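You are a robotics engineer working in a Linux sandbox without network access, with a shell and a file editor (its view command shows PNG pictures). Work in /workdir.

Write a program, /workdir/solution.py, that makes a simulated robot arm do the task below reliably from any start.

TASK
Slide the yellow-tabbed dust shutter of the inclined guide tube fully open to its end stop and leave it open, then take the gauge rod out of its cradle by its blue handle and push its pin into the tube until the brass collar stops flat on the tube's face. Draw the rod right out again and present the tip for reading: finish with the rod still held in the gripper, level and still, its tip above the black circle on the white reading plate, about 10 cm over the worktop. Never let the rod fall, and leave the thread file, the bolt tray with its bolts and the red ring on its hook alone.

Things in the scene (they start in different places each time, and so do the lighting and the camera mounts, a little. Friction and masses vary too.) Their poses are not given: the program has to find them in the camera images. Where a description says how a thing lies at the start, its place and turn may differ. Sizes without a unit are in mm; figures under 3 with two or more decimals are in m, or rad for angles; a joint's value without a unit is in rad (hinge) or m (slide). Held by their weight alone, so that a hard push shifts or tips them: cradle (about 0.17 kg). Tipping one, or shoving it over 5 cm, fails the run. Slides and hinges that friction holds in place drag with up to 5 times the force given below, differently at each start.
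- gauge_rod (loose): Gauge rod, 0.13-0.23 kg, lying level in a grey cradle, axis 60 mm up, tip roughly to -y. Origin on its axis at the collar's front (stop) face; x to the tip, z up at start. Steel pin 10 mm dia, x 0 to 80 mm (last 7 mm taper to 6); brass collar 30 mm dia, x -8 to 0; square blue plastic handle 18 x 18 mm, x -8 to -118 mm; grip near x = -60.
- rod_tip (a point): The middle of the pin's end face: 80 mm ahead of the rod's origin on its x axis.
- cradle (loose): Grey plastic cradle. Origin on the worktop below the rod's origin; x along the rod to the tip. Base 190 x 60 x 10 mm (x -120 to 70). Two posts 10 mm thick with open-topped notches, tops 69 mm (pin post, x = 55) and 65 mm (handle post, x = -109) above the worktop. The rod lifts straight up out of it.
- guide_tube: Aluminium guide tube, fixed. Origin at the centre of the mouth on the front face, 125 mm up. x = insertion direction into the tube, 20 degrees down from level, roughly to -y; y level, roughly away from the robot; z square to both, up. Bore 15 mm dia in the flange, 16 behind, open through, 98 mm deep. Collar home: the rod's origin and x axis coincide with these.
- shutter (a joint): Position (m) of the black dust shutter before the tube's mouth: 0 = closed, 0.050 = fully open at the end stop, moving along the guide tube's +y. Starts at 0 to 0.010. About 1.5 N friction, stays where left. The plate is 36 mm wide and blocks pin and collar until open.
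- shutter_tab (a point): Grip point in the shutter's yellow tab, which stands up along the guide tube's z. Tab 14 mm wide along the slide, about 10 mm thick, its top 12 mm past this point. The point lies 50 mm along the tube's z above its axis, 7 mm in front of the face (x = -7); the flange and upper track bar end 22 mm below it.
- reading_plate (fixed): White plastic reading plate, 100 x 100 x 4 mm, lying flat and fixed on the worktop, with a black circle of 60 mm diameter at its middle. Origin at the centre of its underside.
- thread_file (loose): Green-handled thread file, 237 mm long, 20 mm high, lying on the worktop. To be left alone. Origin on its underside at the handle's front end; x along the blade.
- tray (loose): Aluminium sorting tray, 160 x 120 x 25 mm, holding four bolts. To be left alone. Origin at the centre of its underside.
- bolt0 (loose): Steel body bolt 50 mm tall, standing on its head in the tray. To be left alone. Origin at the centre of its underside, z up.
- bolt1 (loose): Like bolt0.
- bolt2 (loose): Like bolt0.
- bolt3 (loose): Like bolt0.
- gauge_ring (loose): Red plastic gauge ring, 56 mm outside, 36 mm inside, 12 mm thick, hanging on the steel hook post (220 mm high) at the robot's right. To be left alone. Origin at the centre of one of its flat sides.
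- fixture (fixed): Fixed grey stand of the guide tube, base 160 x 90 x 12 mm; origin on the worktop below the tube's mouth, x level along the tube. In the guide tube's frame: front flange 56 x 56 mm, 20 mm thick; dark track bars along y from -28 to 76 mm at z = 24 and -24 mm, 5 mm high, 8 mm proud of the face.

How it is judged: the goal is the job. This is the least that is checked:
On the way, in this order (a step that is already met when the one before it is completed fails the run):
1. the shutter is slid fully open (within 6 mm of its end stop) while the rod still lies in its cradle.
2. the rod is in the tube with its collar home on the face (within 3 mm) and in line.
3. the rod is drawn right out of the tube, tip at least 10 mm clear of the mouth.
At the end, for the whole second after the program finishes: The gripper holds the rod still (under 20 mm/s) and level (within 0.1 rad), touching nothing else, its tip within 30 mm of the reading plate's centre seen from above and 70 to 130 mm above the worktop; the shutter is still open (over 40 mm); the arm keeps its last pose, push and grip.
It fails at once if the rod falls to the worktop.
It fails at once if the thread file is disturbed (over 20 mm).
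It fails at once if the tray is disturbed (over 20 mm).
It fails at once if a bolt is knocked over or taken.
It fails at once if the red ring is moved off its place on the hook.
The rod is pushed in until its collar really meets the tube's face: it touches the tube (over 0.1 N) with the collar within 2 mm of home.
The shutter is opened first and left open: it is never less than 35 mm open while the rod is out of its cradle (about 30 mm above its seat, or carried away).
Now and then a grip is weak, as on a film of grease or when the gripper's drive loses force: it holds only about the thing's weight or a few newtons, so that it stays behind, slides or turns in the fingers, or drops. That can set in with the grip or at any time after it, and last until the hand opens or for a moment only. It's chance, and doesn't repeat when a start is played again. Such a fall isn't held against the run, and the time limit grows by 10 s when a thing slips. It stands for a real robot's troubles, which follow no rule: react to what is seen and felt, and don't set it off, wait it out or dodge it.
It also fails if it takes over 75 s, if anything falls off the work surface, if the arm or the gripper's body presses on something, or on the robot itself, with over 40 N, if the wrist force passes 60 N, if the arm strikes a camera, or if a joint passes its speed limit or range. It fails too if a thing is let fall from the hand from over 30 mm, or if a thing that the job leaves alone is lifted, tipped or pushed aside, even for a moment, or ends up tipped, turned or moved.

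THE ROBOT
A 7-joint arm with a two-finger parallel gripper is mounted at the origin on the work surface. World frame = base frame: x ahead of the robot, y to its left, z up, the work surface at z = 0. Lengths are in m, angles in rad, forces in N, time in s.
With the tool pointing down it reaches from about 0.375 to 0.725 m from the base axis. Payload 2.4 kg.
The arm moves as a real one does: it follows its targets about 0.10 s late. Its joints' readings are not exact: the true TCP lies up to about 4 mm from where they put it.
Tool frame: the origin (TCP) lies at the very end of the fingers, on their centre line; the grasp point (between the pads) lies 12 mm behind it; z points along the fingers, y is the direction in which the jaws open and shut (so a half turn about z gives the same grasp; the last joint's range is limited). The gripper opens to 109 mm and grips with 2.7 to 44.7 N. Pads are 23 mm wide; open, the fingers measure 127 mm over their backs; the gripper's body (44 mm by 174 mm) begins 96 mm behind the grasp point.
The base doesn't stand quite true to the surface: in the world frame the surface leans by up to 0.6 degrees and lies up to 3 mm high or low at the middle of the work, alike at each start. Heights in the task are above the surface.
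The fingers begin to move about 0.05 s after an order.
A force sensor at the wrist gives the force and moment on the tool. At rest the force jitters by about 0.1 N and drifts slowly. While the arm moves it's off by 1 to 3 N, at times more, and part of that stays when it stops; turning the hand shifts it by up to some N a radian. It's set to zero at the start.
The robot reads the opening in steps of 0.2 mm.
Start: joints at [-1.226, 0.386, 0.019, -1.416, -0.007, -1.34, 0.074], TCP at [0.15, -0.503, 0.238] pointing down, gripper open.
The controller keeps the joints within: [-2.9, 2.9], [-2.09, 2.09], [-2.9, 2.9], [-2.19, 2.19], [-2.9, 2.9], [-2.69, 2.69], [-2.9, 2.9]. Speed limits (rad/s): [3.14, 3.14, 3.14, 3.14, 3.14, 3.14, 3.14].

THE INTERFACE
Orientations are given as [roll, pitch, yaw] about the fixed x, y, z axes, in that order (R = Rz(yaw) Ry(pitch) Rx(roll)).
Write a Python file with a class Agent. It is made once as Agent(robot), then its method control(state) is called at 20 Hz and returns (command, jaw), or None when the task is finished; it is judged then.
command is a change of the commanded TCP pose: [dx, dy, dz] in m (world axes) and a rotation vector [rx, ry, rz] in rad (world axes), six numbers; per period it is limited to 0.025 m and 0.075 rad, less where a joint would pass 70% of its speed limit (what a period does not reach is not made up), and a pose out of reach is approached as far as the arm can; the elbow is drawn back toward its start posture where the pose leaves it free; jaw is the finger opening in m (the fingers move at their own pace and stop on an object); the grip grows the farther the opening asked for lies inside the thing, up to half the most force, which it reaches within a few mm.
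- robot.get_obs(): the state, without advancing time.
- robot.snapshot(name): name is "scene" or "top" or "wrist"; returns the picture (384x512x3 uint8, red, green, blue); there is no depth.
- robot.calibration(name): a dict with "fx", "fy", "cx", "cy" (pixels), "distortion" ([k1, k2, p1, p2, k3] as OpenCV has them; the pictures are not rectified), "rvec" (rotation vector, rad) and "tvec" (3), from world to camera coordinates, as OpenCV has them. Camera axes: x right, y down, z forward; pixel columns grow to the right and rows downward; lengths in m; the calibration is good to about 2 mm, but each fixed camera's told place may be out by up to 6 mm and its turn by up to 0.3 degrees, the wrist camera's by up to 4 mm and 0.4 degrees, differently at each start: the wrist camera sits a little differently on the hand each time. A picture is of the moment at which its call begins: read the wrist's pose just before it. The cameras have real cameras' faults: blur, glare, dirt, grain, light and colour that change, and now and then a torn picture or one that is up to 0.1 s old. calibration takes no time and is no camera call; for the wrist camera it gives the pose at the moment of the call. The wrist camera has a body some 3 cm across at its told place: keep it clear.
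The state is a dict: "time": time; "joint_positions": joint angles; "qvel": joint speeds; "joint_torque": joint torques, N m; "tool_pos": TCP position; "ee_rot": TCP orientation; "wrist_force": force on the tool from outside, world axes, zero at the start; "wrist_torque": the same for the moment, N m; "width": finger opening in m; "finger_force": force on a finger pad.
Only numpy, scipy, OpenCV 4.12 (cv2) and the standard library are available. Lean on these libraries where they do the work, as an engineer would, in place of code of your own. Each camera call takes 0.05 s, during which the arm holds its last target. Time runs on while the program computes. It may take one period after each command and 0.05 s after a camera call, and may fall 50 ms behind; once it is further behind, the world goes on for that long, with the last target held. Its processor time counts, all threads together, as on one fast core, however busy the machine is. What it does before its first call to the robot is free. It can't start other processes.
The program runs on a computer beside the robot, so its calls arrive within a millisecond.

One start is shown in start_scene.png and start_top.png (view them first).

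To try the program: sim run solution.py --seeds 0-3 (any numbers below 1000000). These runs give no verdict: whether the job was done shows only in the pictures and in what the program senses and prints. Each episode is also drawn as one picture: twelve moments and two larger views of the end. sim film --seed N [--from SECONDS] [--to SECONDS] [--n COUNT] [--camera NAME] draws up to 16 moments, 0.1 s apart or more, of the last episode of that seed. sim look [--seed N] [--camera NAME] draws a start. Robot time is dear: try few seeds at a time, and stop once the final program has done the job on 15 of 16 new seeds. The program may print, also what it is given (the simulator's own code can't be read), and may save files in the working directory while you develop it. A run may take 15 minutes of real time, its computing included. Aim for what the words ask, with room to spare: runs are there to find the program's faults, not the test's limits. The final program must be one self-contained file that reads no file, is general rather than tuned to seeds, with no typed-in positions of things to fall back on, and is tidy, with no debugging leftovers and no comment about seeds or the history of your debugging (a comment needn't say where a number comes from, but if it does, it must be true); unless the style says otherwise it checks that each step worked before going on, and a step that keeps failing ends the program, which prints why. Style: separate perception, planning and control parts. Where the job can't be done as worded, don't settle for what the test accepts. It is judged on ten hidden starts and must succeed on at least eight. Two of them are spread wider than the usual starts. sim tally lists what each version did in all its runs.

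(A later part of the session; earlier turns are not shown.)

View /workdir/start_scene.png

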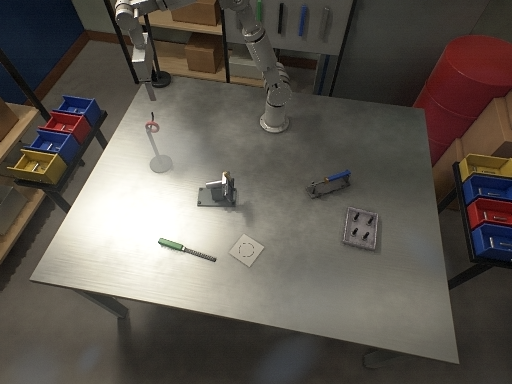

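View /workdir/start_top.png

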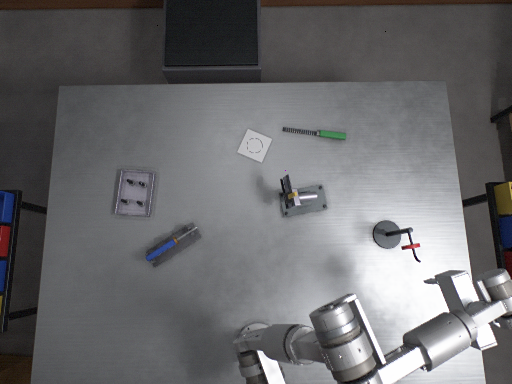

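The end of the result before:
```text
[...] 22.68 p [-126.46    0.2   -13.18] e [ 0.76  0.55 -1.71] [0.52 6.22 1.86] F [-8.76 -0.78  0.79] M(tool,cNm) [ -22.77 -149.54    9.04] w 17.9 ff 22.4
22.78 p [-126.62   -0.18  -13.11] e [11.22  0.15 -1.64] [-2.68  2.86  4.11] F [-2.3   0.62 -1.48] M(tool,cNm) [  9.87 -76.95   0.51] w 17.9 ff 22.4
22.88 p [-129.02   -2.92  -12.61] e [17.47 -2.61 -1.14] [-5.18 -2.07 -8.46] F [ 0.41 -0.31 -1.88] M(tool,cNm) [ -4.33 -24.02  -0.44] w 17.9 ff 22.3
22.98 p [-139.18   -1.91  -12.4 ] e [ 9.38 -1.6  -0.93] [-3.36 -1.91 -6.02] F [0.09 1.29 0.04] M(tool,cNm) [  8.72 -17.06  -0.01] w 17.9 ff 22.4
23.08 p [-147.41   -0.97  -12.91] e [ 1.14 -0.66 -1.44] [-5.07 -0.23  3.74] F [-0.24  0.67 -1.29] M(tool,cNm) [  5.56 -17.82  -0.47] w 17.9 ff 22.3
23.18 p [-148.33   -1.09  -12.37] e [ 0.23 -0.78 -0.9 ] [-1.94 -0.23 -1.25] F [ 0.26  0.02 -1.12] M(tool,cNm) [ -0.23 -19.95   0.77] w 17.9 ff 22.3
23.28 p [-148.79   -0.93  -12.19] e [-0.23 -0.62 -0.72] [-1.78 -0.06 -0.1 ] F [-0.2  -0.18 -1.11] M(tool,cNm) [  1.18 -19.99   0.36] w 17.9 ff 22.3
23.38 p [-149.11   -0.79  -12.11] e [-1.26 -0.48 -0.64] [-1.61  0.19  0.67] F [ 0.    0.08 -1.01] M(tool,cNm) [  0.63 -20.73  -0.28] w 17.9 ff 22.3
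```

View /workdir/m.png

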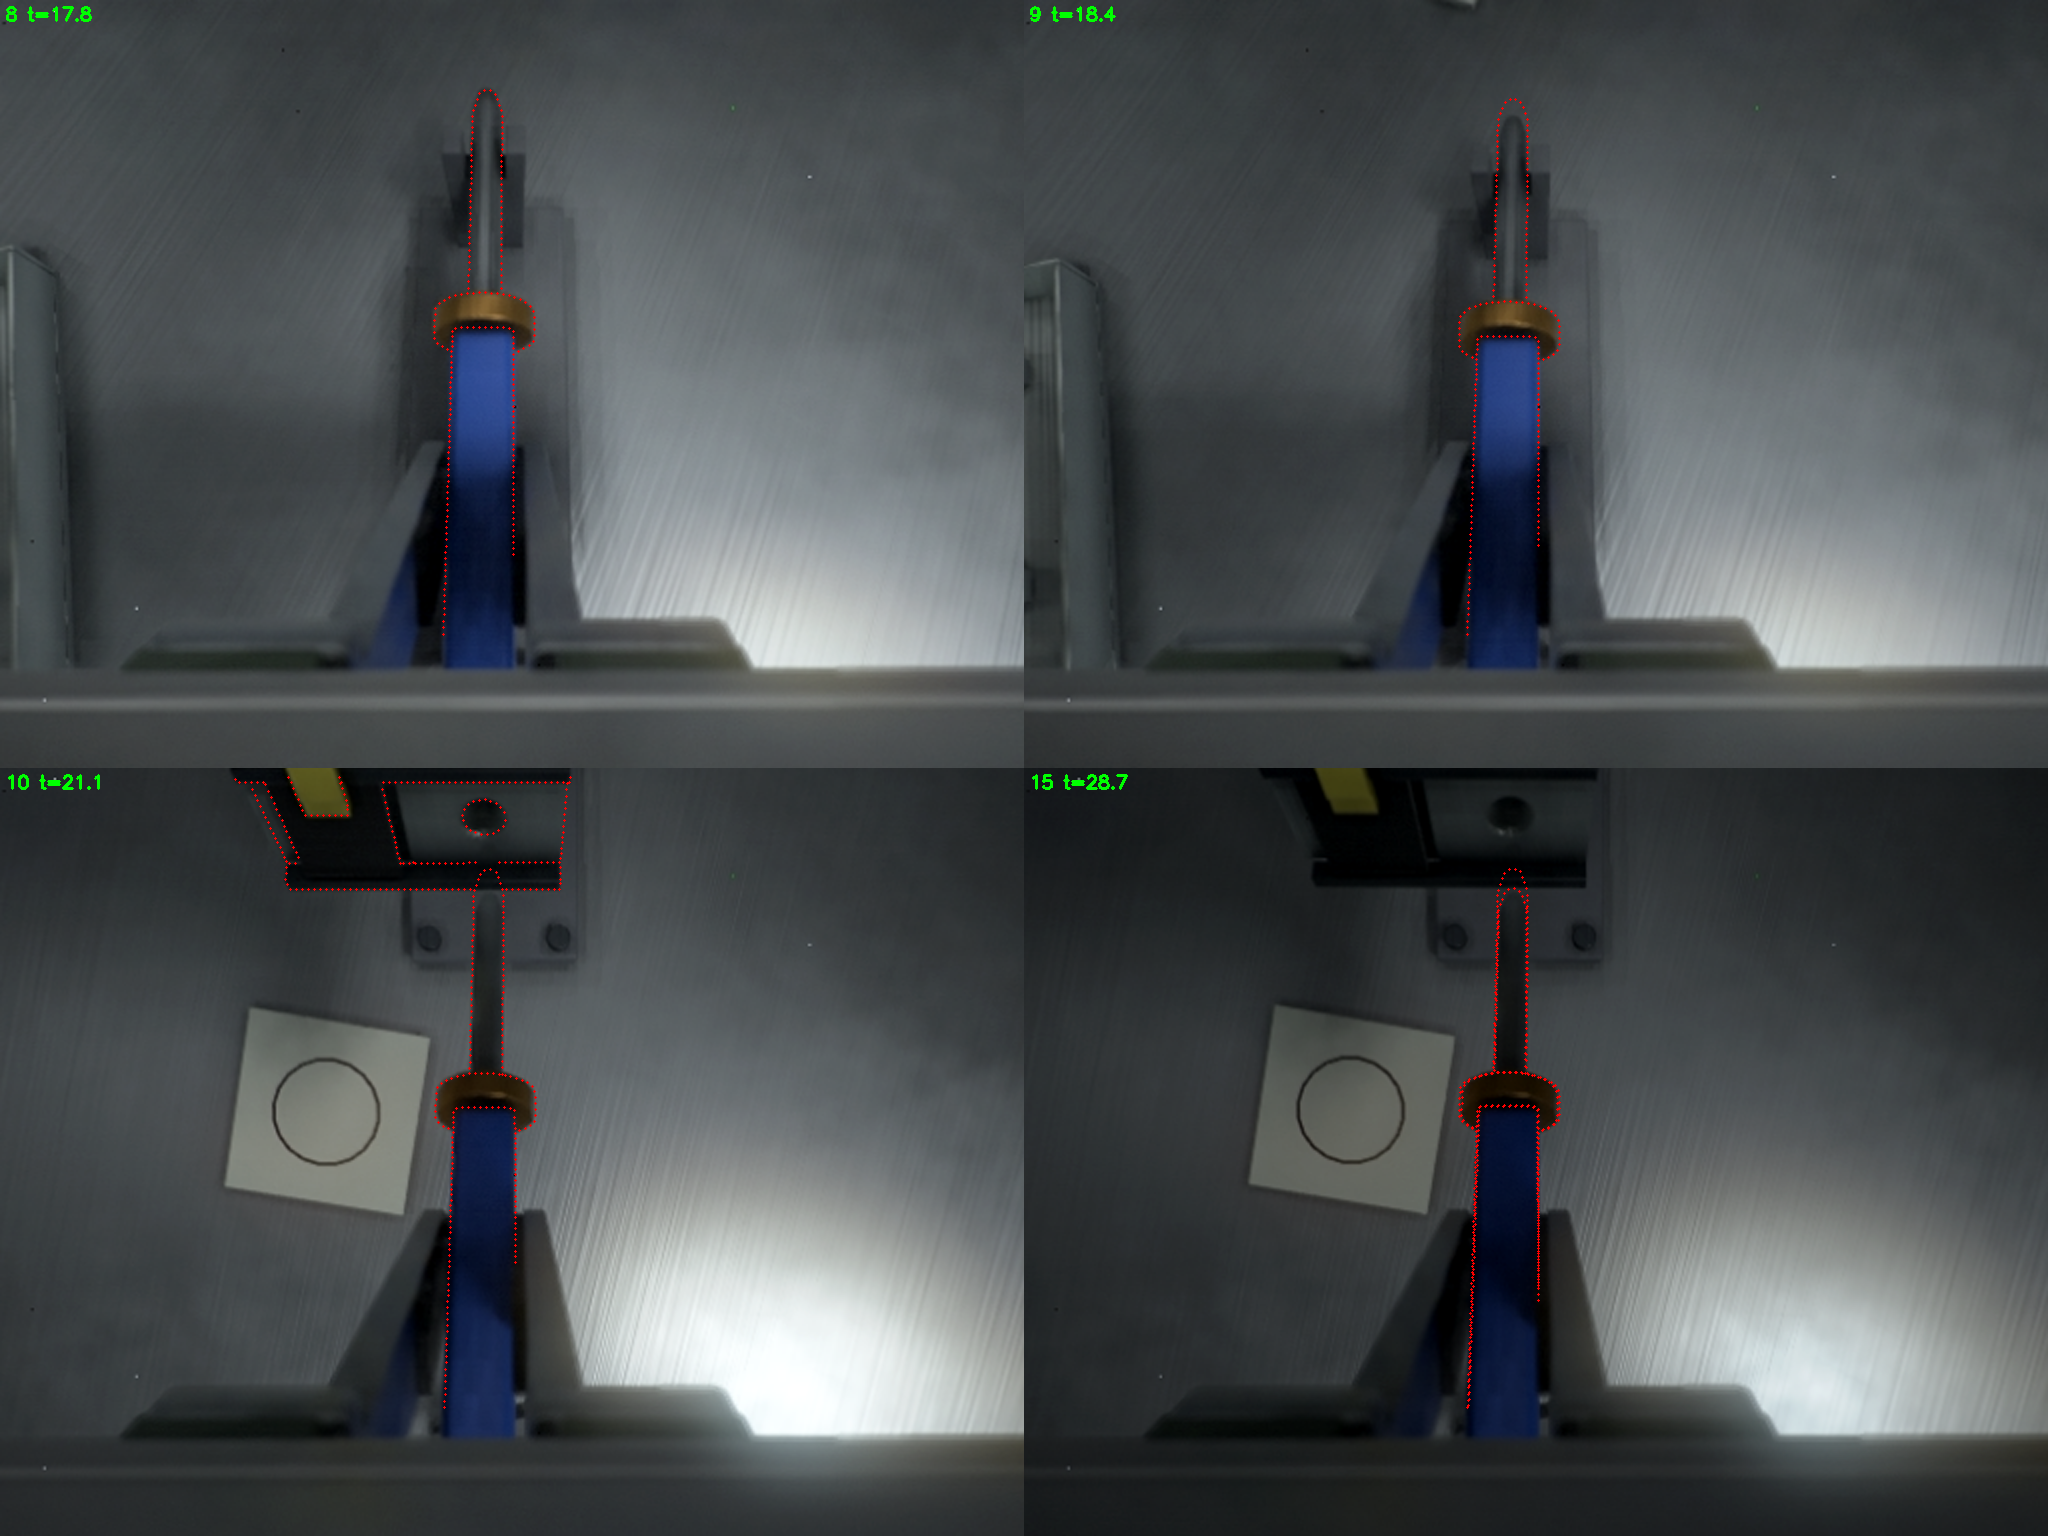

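```bash
cd /workdir; cat > t5.py <<'E'
import sys,pickle,glob,os
from solution import *
np.set_printoptions(precision=1,suppress=True,linewidth=200)
L=pickle.load(open(max(glob.glob('d/run_*'),key=os.path.getmtime),'rb'))
held=L['held']; pivot = shift(*transform(inv(held), [0, 0, -PAD_DEPTH]))
def scene(x,v): return [(ROD,v.tool@held @ pivot @ pose(x[:3], pitch=x[3], yaw=x[4]) @ inv(pivot))],v.gripper()
for i in range(8,16):
    v=View(*L['views'][i]); v.remount(np.array([2.5,3.7,1.6])*1e-3)
    for p0 in(0,.05,.1,.15):
        x,sh=fit([v],scene,[0,0,0,p0,0],[.001,.0005,.0005,.05,.005]); print(i,p0,x*1e3,round(sh,2))
E
python3 t5.py
```

```text
8 0 [ 0.2 -0.5 -0.1 -8.2  0.6] 0.89
8 0.05 [ 0.3 -0.5 -0.1  2.5  0.8] 0.9
8 0.1 [ 0.7 -0.5  0.  32.2  1.8] 0.88
8 0.15 [ 1.  -0.5  0.1 56.1  2.4] 0.88
9 0 [-1.1 -0.7 -0.3 72.8  0.5] 0.85
9 0.05 [-1.1 -0.6 -0.3 75.4  0.6] 0.85
9 0.1 [-0.9 -0.7 -0.3 82.4  1. ] 0.84
9 0.15 [ -0.5  -0.7  -0.2 112.7   2.3] 0.85
10 0 [-1.6 -0.8 -0.4 86.   2.5] 0.81
10 0.05 [-1.6 -0.8 -0.4 91.3  2.8] 0.78
10 0.1 [ -1.4  -0.8  -0.4 105.1   3.4] 0.77
10 0.15 [ -1.   -0.8  -0.3 138.9   4.6] 0.73
11 0 [-1.6 -0.8 -0.4 84.3  2.2] 0.84
11 0.05 [-1.5 -0.8 -0.4 94.8  2.5] 0.84
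11 0.1 [ -1.4  -0.8  -0.4 109.5   3.2] 0.82
11 0.15 [ -0.9  -0.8  -0.3 135.4   4.3] 0.77
12 0 [-1.5 -0.8 -0.4 84.   2.1] 0.8
12 0.05 [-1.4 -0.8 -0.4 92.5  2.4] 0.79
12 0.1 [ -1.3  -0.8  -0.3 110.3   3. ] 0.74
12 0.15 [ -0.9  -0.7  -0.3 139.7   4. ] 0.71
13 0 [-1.5 -0.8 -0.4 87.1  2.1] 0.82
13 0.05 [-1.6 -0.8 -0.4 92.7  2.4] 0.82
13 0.1 [ -1.4  -0.8  -0.4 103.2   2.7] 0.78
13 0.15 [ -0.9  -0.7  -0.3 139.7   4.2] 0.74
14 0 [-1.6 -0.8 -0.4 85.8  2.1] 0.82
14 0.05 [-1.6 -0.8 -0.4 91.9  2.4] 0.82
14 0.1 [ -1.4  -0.8  -0.4 105.4   3. ] 0.78
14 0.15 [ -0.9  -0.8  -0.3 137.7   4.3] 0.76
15 0 [-1.5 -0.6 -0.4 83.5  0.2] 0.71
15 0.05 [ -1.2  -0.6  -0.3 103.9   0.5] 0.68
15 0.1 [ -1.1  -0.6  -0.3 117.4   1.1] 0.71
15 0.15 [ -0.7  -0.6  -0.2 145.1   2.3] 0.71
```

```bash
cd /workdir; cat solution.py > p3.py; cat >> p3.py <<'E'
def _run(self):
    global GRIP_X
    arm,eyes=self.arm,self.eyes
    tab = yield from self.survey()
    yield from self.locate_fixture(tab)
    yield from self.open_shutter()
    for gx,dz,lean in((-.055,0,.52),(-.055,-.007,.52),(-.04,-.007,.52),(-.055,0,.52)):
        GRIP_X=gx
        rod=self.seat = yield from self.locate_rod(self.seat, lean)
        arm.jaw=.04
        yield from arm.reach(rod @ hand([gx, 0, dz], lean=lean), 0.001, speed=0.08)
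        self.held = held= inv(arm.tool) @ rod
        yield from arm.set_jaw(0.0)
        print('GRIP',gx,dz); g=arm.goal
        pivot = shift(*transform(inv(held), [0, 0, -PAD_DEPTH]))
        def scene(x,v): return [(ROD,v.tool@held @ pivot @ pose(x[:3], pitch=x[3], yaw=x[4]) @ inv(pivot))],v.gripper()
        for h in (0,.004,.012,.04,.04,.002):
            yield from arm.move(raised(g,h),.05); yield from arm.settle()
            z=yield from arm.tare(); print(h,z,arm.tool[:3,:3].T@arm.state['wrist_torque'],arm.state['finger_force'])
            fit([eyes.look()],scene,np.zeros(5),[.001,.0005,.0005,.05,.005],(6,6,3,2))
        yield from arm.set_jaw(.04)
        yield from arm.move(raised(g,.04))
Job.run=_run
E
cat devtail.py >> p3.py; sim run p3.py --seeds 2-2 | grep -v '>'
```

```text
seed 2: ran (52.02 s, 0.12 s of it while the program computed)
  peaks (forces smoothed over 0.04 s; joint_speed as a share of its limit): {'wrist_N': 10.61, 'joint_speed': 0.63}
  printed:
        0.00 calibrate_mount v2 0.93 [3.4 0.4 0.5]
        4.30 calibrate_mount v3 0.87 [3.5 0.4 0.4]
        4.30 find_fixture v3 0.98 [  470.6  -207.7   122.2 -1780.      6.4]
        5.77 refit_fixture v4 0.99 [  470.7  -207.1   122.  -1780.5     5.7]
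        8.27 push 0.0403 hit=False f=6.0 |f|=6.7
        9.47 push 0.0120 hit=False f=8.5 |f|=9.8
        11.92 refit_fixture v5 0.88 [  470.7  -207.7   121.6 -1778.6    50.6]
        15.12 fit_rod v6 0.98 [ -0.3   0.2  -5.9  -0.2  -0.2 -13.5]
        16.27 fit_rod v7 0.90 [ 0.4  0.   0.1 -0.2 -0.2 -1. ]
    GRIP -0.055 0
    0 [0.2354 0.4328 1.5165] [-0.0124 -0.2251  0.0033] 22.301135659217834
    0.004 [ 0.1345  0.2753 -1.5111] [ 0.0032 -0.5618  0.0033] 22.30133146047592
    0.012 [ 0.0514  0.2398 -1.5322] [ 0.0025 -0.5644 -0.0027] 22.301523685455322
    0.04 [-0.1739  0.2049 -1.5265] [ 0.0021 -0.5628  0.0038] 22.301293909549713
    0.04 [-0.0095  0.0054 -1.5317] [-0.0073 -0.5603  0.0061] 22.301344871520996
    0.002 [ 0.0712 -0.0532 -1.3556] [ 0.0031 -0.5652 -0.0031] 22.301466464996338
        24.32 fit_rod v14 0.98 [-0.5 -0.1 -1.3 -0.1 -0.   3.6]
        25.42 fit_rod v15 0.93 [ 0.4 -0.1  1.1 -0.3 -0.2 -1.9]
    GRIP -0.055 -0.007
    0 [0.0698 0.4368 0.6583] [ 0.1078 -0.3518 -0.008 ] 22.331215739250183
    0.004 [-0.0517  0.2445 -1.3798] [-0.0016 -0.5627  0.004 ] 22.331823706626892
    0.012 [ 0.0548  0.1174 -1.526 ] [ 0.0019 -0.5683  0.0045] 22.33187645673752
    0.04 [-0.0753  0.1932 -1.5488] [-0.0004 -0.5553  0.0006] 22.33209729194641
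    0.04 [-0.2671  0.2291 -1.3987] [-0.0065 -0.5602  0.0005] 22.33144998550415
    0.002 [-0.1053  0.1365 -1.4256] [-0.0003 -0.5588 -0.0019] 22.33196496963501
        33.67 fit_rod v22 1.00 [-0.5 -0.4 -1.3 -0.1  0.1 -0.4]
        34.82 fit_rod v23 0.90 [ 0.4 -0.   1.7 -0.1 -0.2 -0.9]
    GRIP -0.04 -0.007
    0 [ 0.0911  0.4223 -0.2035] [ 0.0359 -0.3911 -0.0042] 22.32916295528412
    0.004 [-0.1085  0.3856 -1.573 ] [ 0.0024 -0.5266  0.0081] 22.329650223255157
    0.012 [ 0.0189  0.1321 -1.5774] [ 0.     -0.5324  0.0028] 22.330175042152405
    0.04 [ 0.0455  0.2379 -1.5497] [ 0.0014 -0.5357 -0.001 ] 22.329939007759094
    0.04 [-0.0962  0.0641 -1.6377] [ 0.0035 -0.5359  0.0044] 22.32970029115677
    0.002 [-0.2132  0.2974 -1.4291] [ 0.0088 -0.5275  0.0026] 22.329907715320587
        42.72 fit_rod v30 0.99 [ 0.1 -0.4 -1.2 -0.2 -0.1 -0.1]
        43.87 fit_rod v31 0.92 [ 0.3  0.   0.9 -0.4 -0.2 -0.5]
    GRIP -0.055 0
    0 [ 0.0264  0.3494 -0.4677] [ 0.0416 -0.4058  0.0038] 22.31572061777115
    0.004 [-0.0534  0.1776 -1.6723] [ 0.0035 -0.5576 -0.0016] 22.316080033779144
    0.012 [ 0.0349  0.1882 -1.6079] [ 0.0003 -0.5581  0.0033] 22.315615117549896
    0.04 [-0.0119  0.3276 -1.4931] [ 0.0011 -0.5591  0.0042] 22.316046059131622
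    0.04 [ 0.0885  0.2987 -1.5059] [ 0.0049 -0.5561  0.0025] 22.315532863140106
    0.002 [ 0.0824  0.3523 -1.559 ] [ 0.0021 -0.5546  0.0034] 22.31574386358261
    END tip [0.4969 0.1801 0.09  ] rpy [-0.0019 -0.0027 -1.3047] plate [0.525 0.09 ]
    qmax [1.23 0.84 0.25 1.77 0.54 1.48 2.38]
    d/run_470_1799213771.13.pkl
seed 2 drawn, picture: /workdir/pics/film_6_2.png
1 run
```

```bash
cd /workdir; cat > t6.py <<'E'
import sys,pickle,glob,os
from solution import *
np.set_printoptions(precision=1,suppress=True,linewidth=200)
L=pickle.load(open(max(glob.glob('d/run_*'),key=os.path.getmtime),'rb'))
for f in L['fits']:
    if f[0]=='<locals>':
        st=L['views'][f[1]][2]; T=inv(pose(st['tool_pos'],*st['ee_rot']))@f[4][0]
        print(f[1],T[:3,3]*1e3,coordinates(f[4][0])[3:]*1e3)
E
python3 t6.py; python3 sheet.py - 8 11 24 27
```

View /workdir/m.png

```text
8 [48.2  0.2 15.4] [   -1.8    -9.4 -1306.6]
9 [48.2  0.2 15.4] [   -1.5    -7.4 -1306.4]
10 [48.2  0.2 15.4] [   -0.6    -7.  -1306.5]
11 [48.3  0.2 15.3] [   -1.     -8.5 -1306.2]
12 [48.2  0.2 15.4] [   -0.7    -7.2 -1306.6]
13 [48.1  0.2 15.4] [   -0.5    -7.6 -1306.5]
16 [51.9  0.2  9.3] [   -0.9    -9.9 -1304.6]
17 [51.8  0.2  9.4] [   -1.7    -6.5 -1305.5]
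18 [51.8  0.2  9.4] [   -0.8    -6.9 -1305.5]
19 [51.9  0.2  9.5] [   -1.2    -6.9 -1305.4]
20 [51.9  0.2  9.4] [   -1.     -7.6 -1305.2]
21 [51.8  0.2  9.5] [   -1.2    -6.  -1305.4]
24 [38.9  0.2  2. ] [   -0.9    -9.8 -1306.3]
25 [38.9  0.2  2. ] [   -1.7    -8.2 -1307.4]
26 [38.9  0.2  2.1] [   -1.     -8.4 -1306.8]
27 [38.9  0.2  2.1] [   -1.2    -8.4 -1306.8]
28 [38.9  0.2  2.1] [   -1.4    -8.3 -1306.3]
29 [38.9  0.2  2. ] [   -1.4    -8.6 -1307.1]
32 [48.3  0.3 15.4] [   -1.4    -9.8 -1307.2]
33 [48.3  0.3 15.4] [   -2.4    -8.5 -1307.1]
34 [48.3  0.3 15.5] [   -1.6    -7.1 -1307.1]
35 [48.4  0.3 15.4] [   -1.9    -8.7 -1307.1]
36 [48.3  0.2 15.4] [   -1.8    -8.4 -1307. ]
37 [48.3  0.3 15.5] [   -2.     -7.  -1307.5]
```

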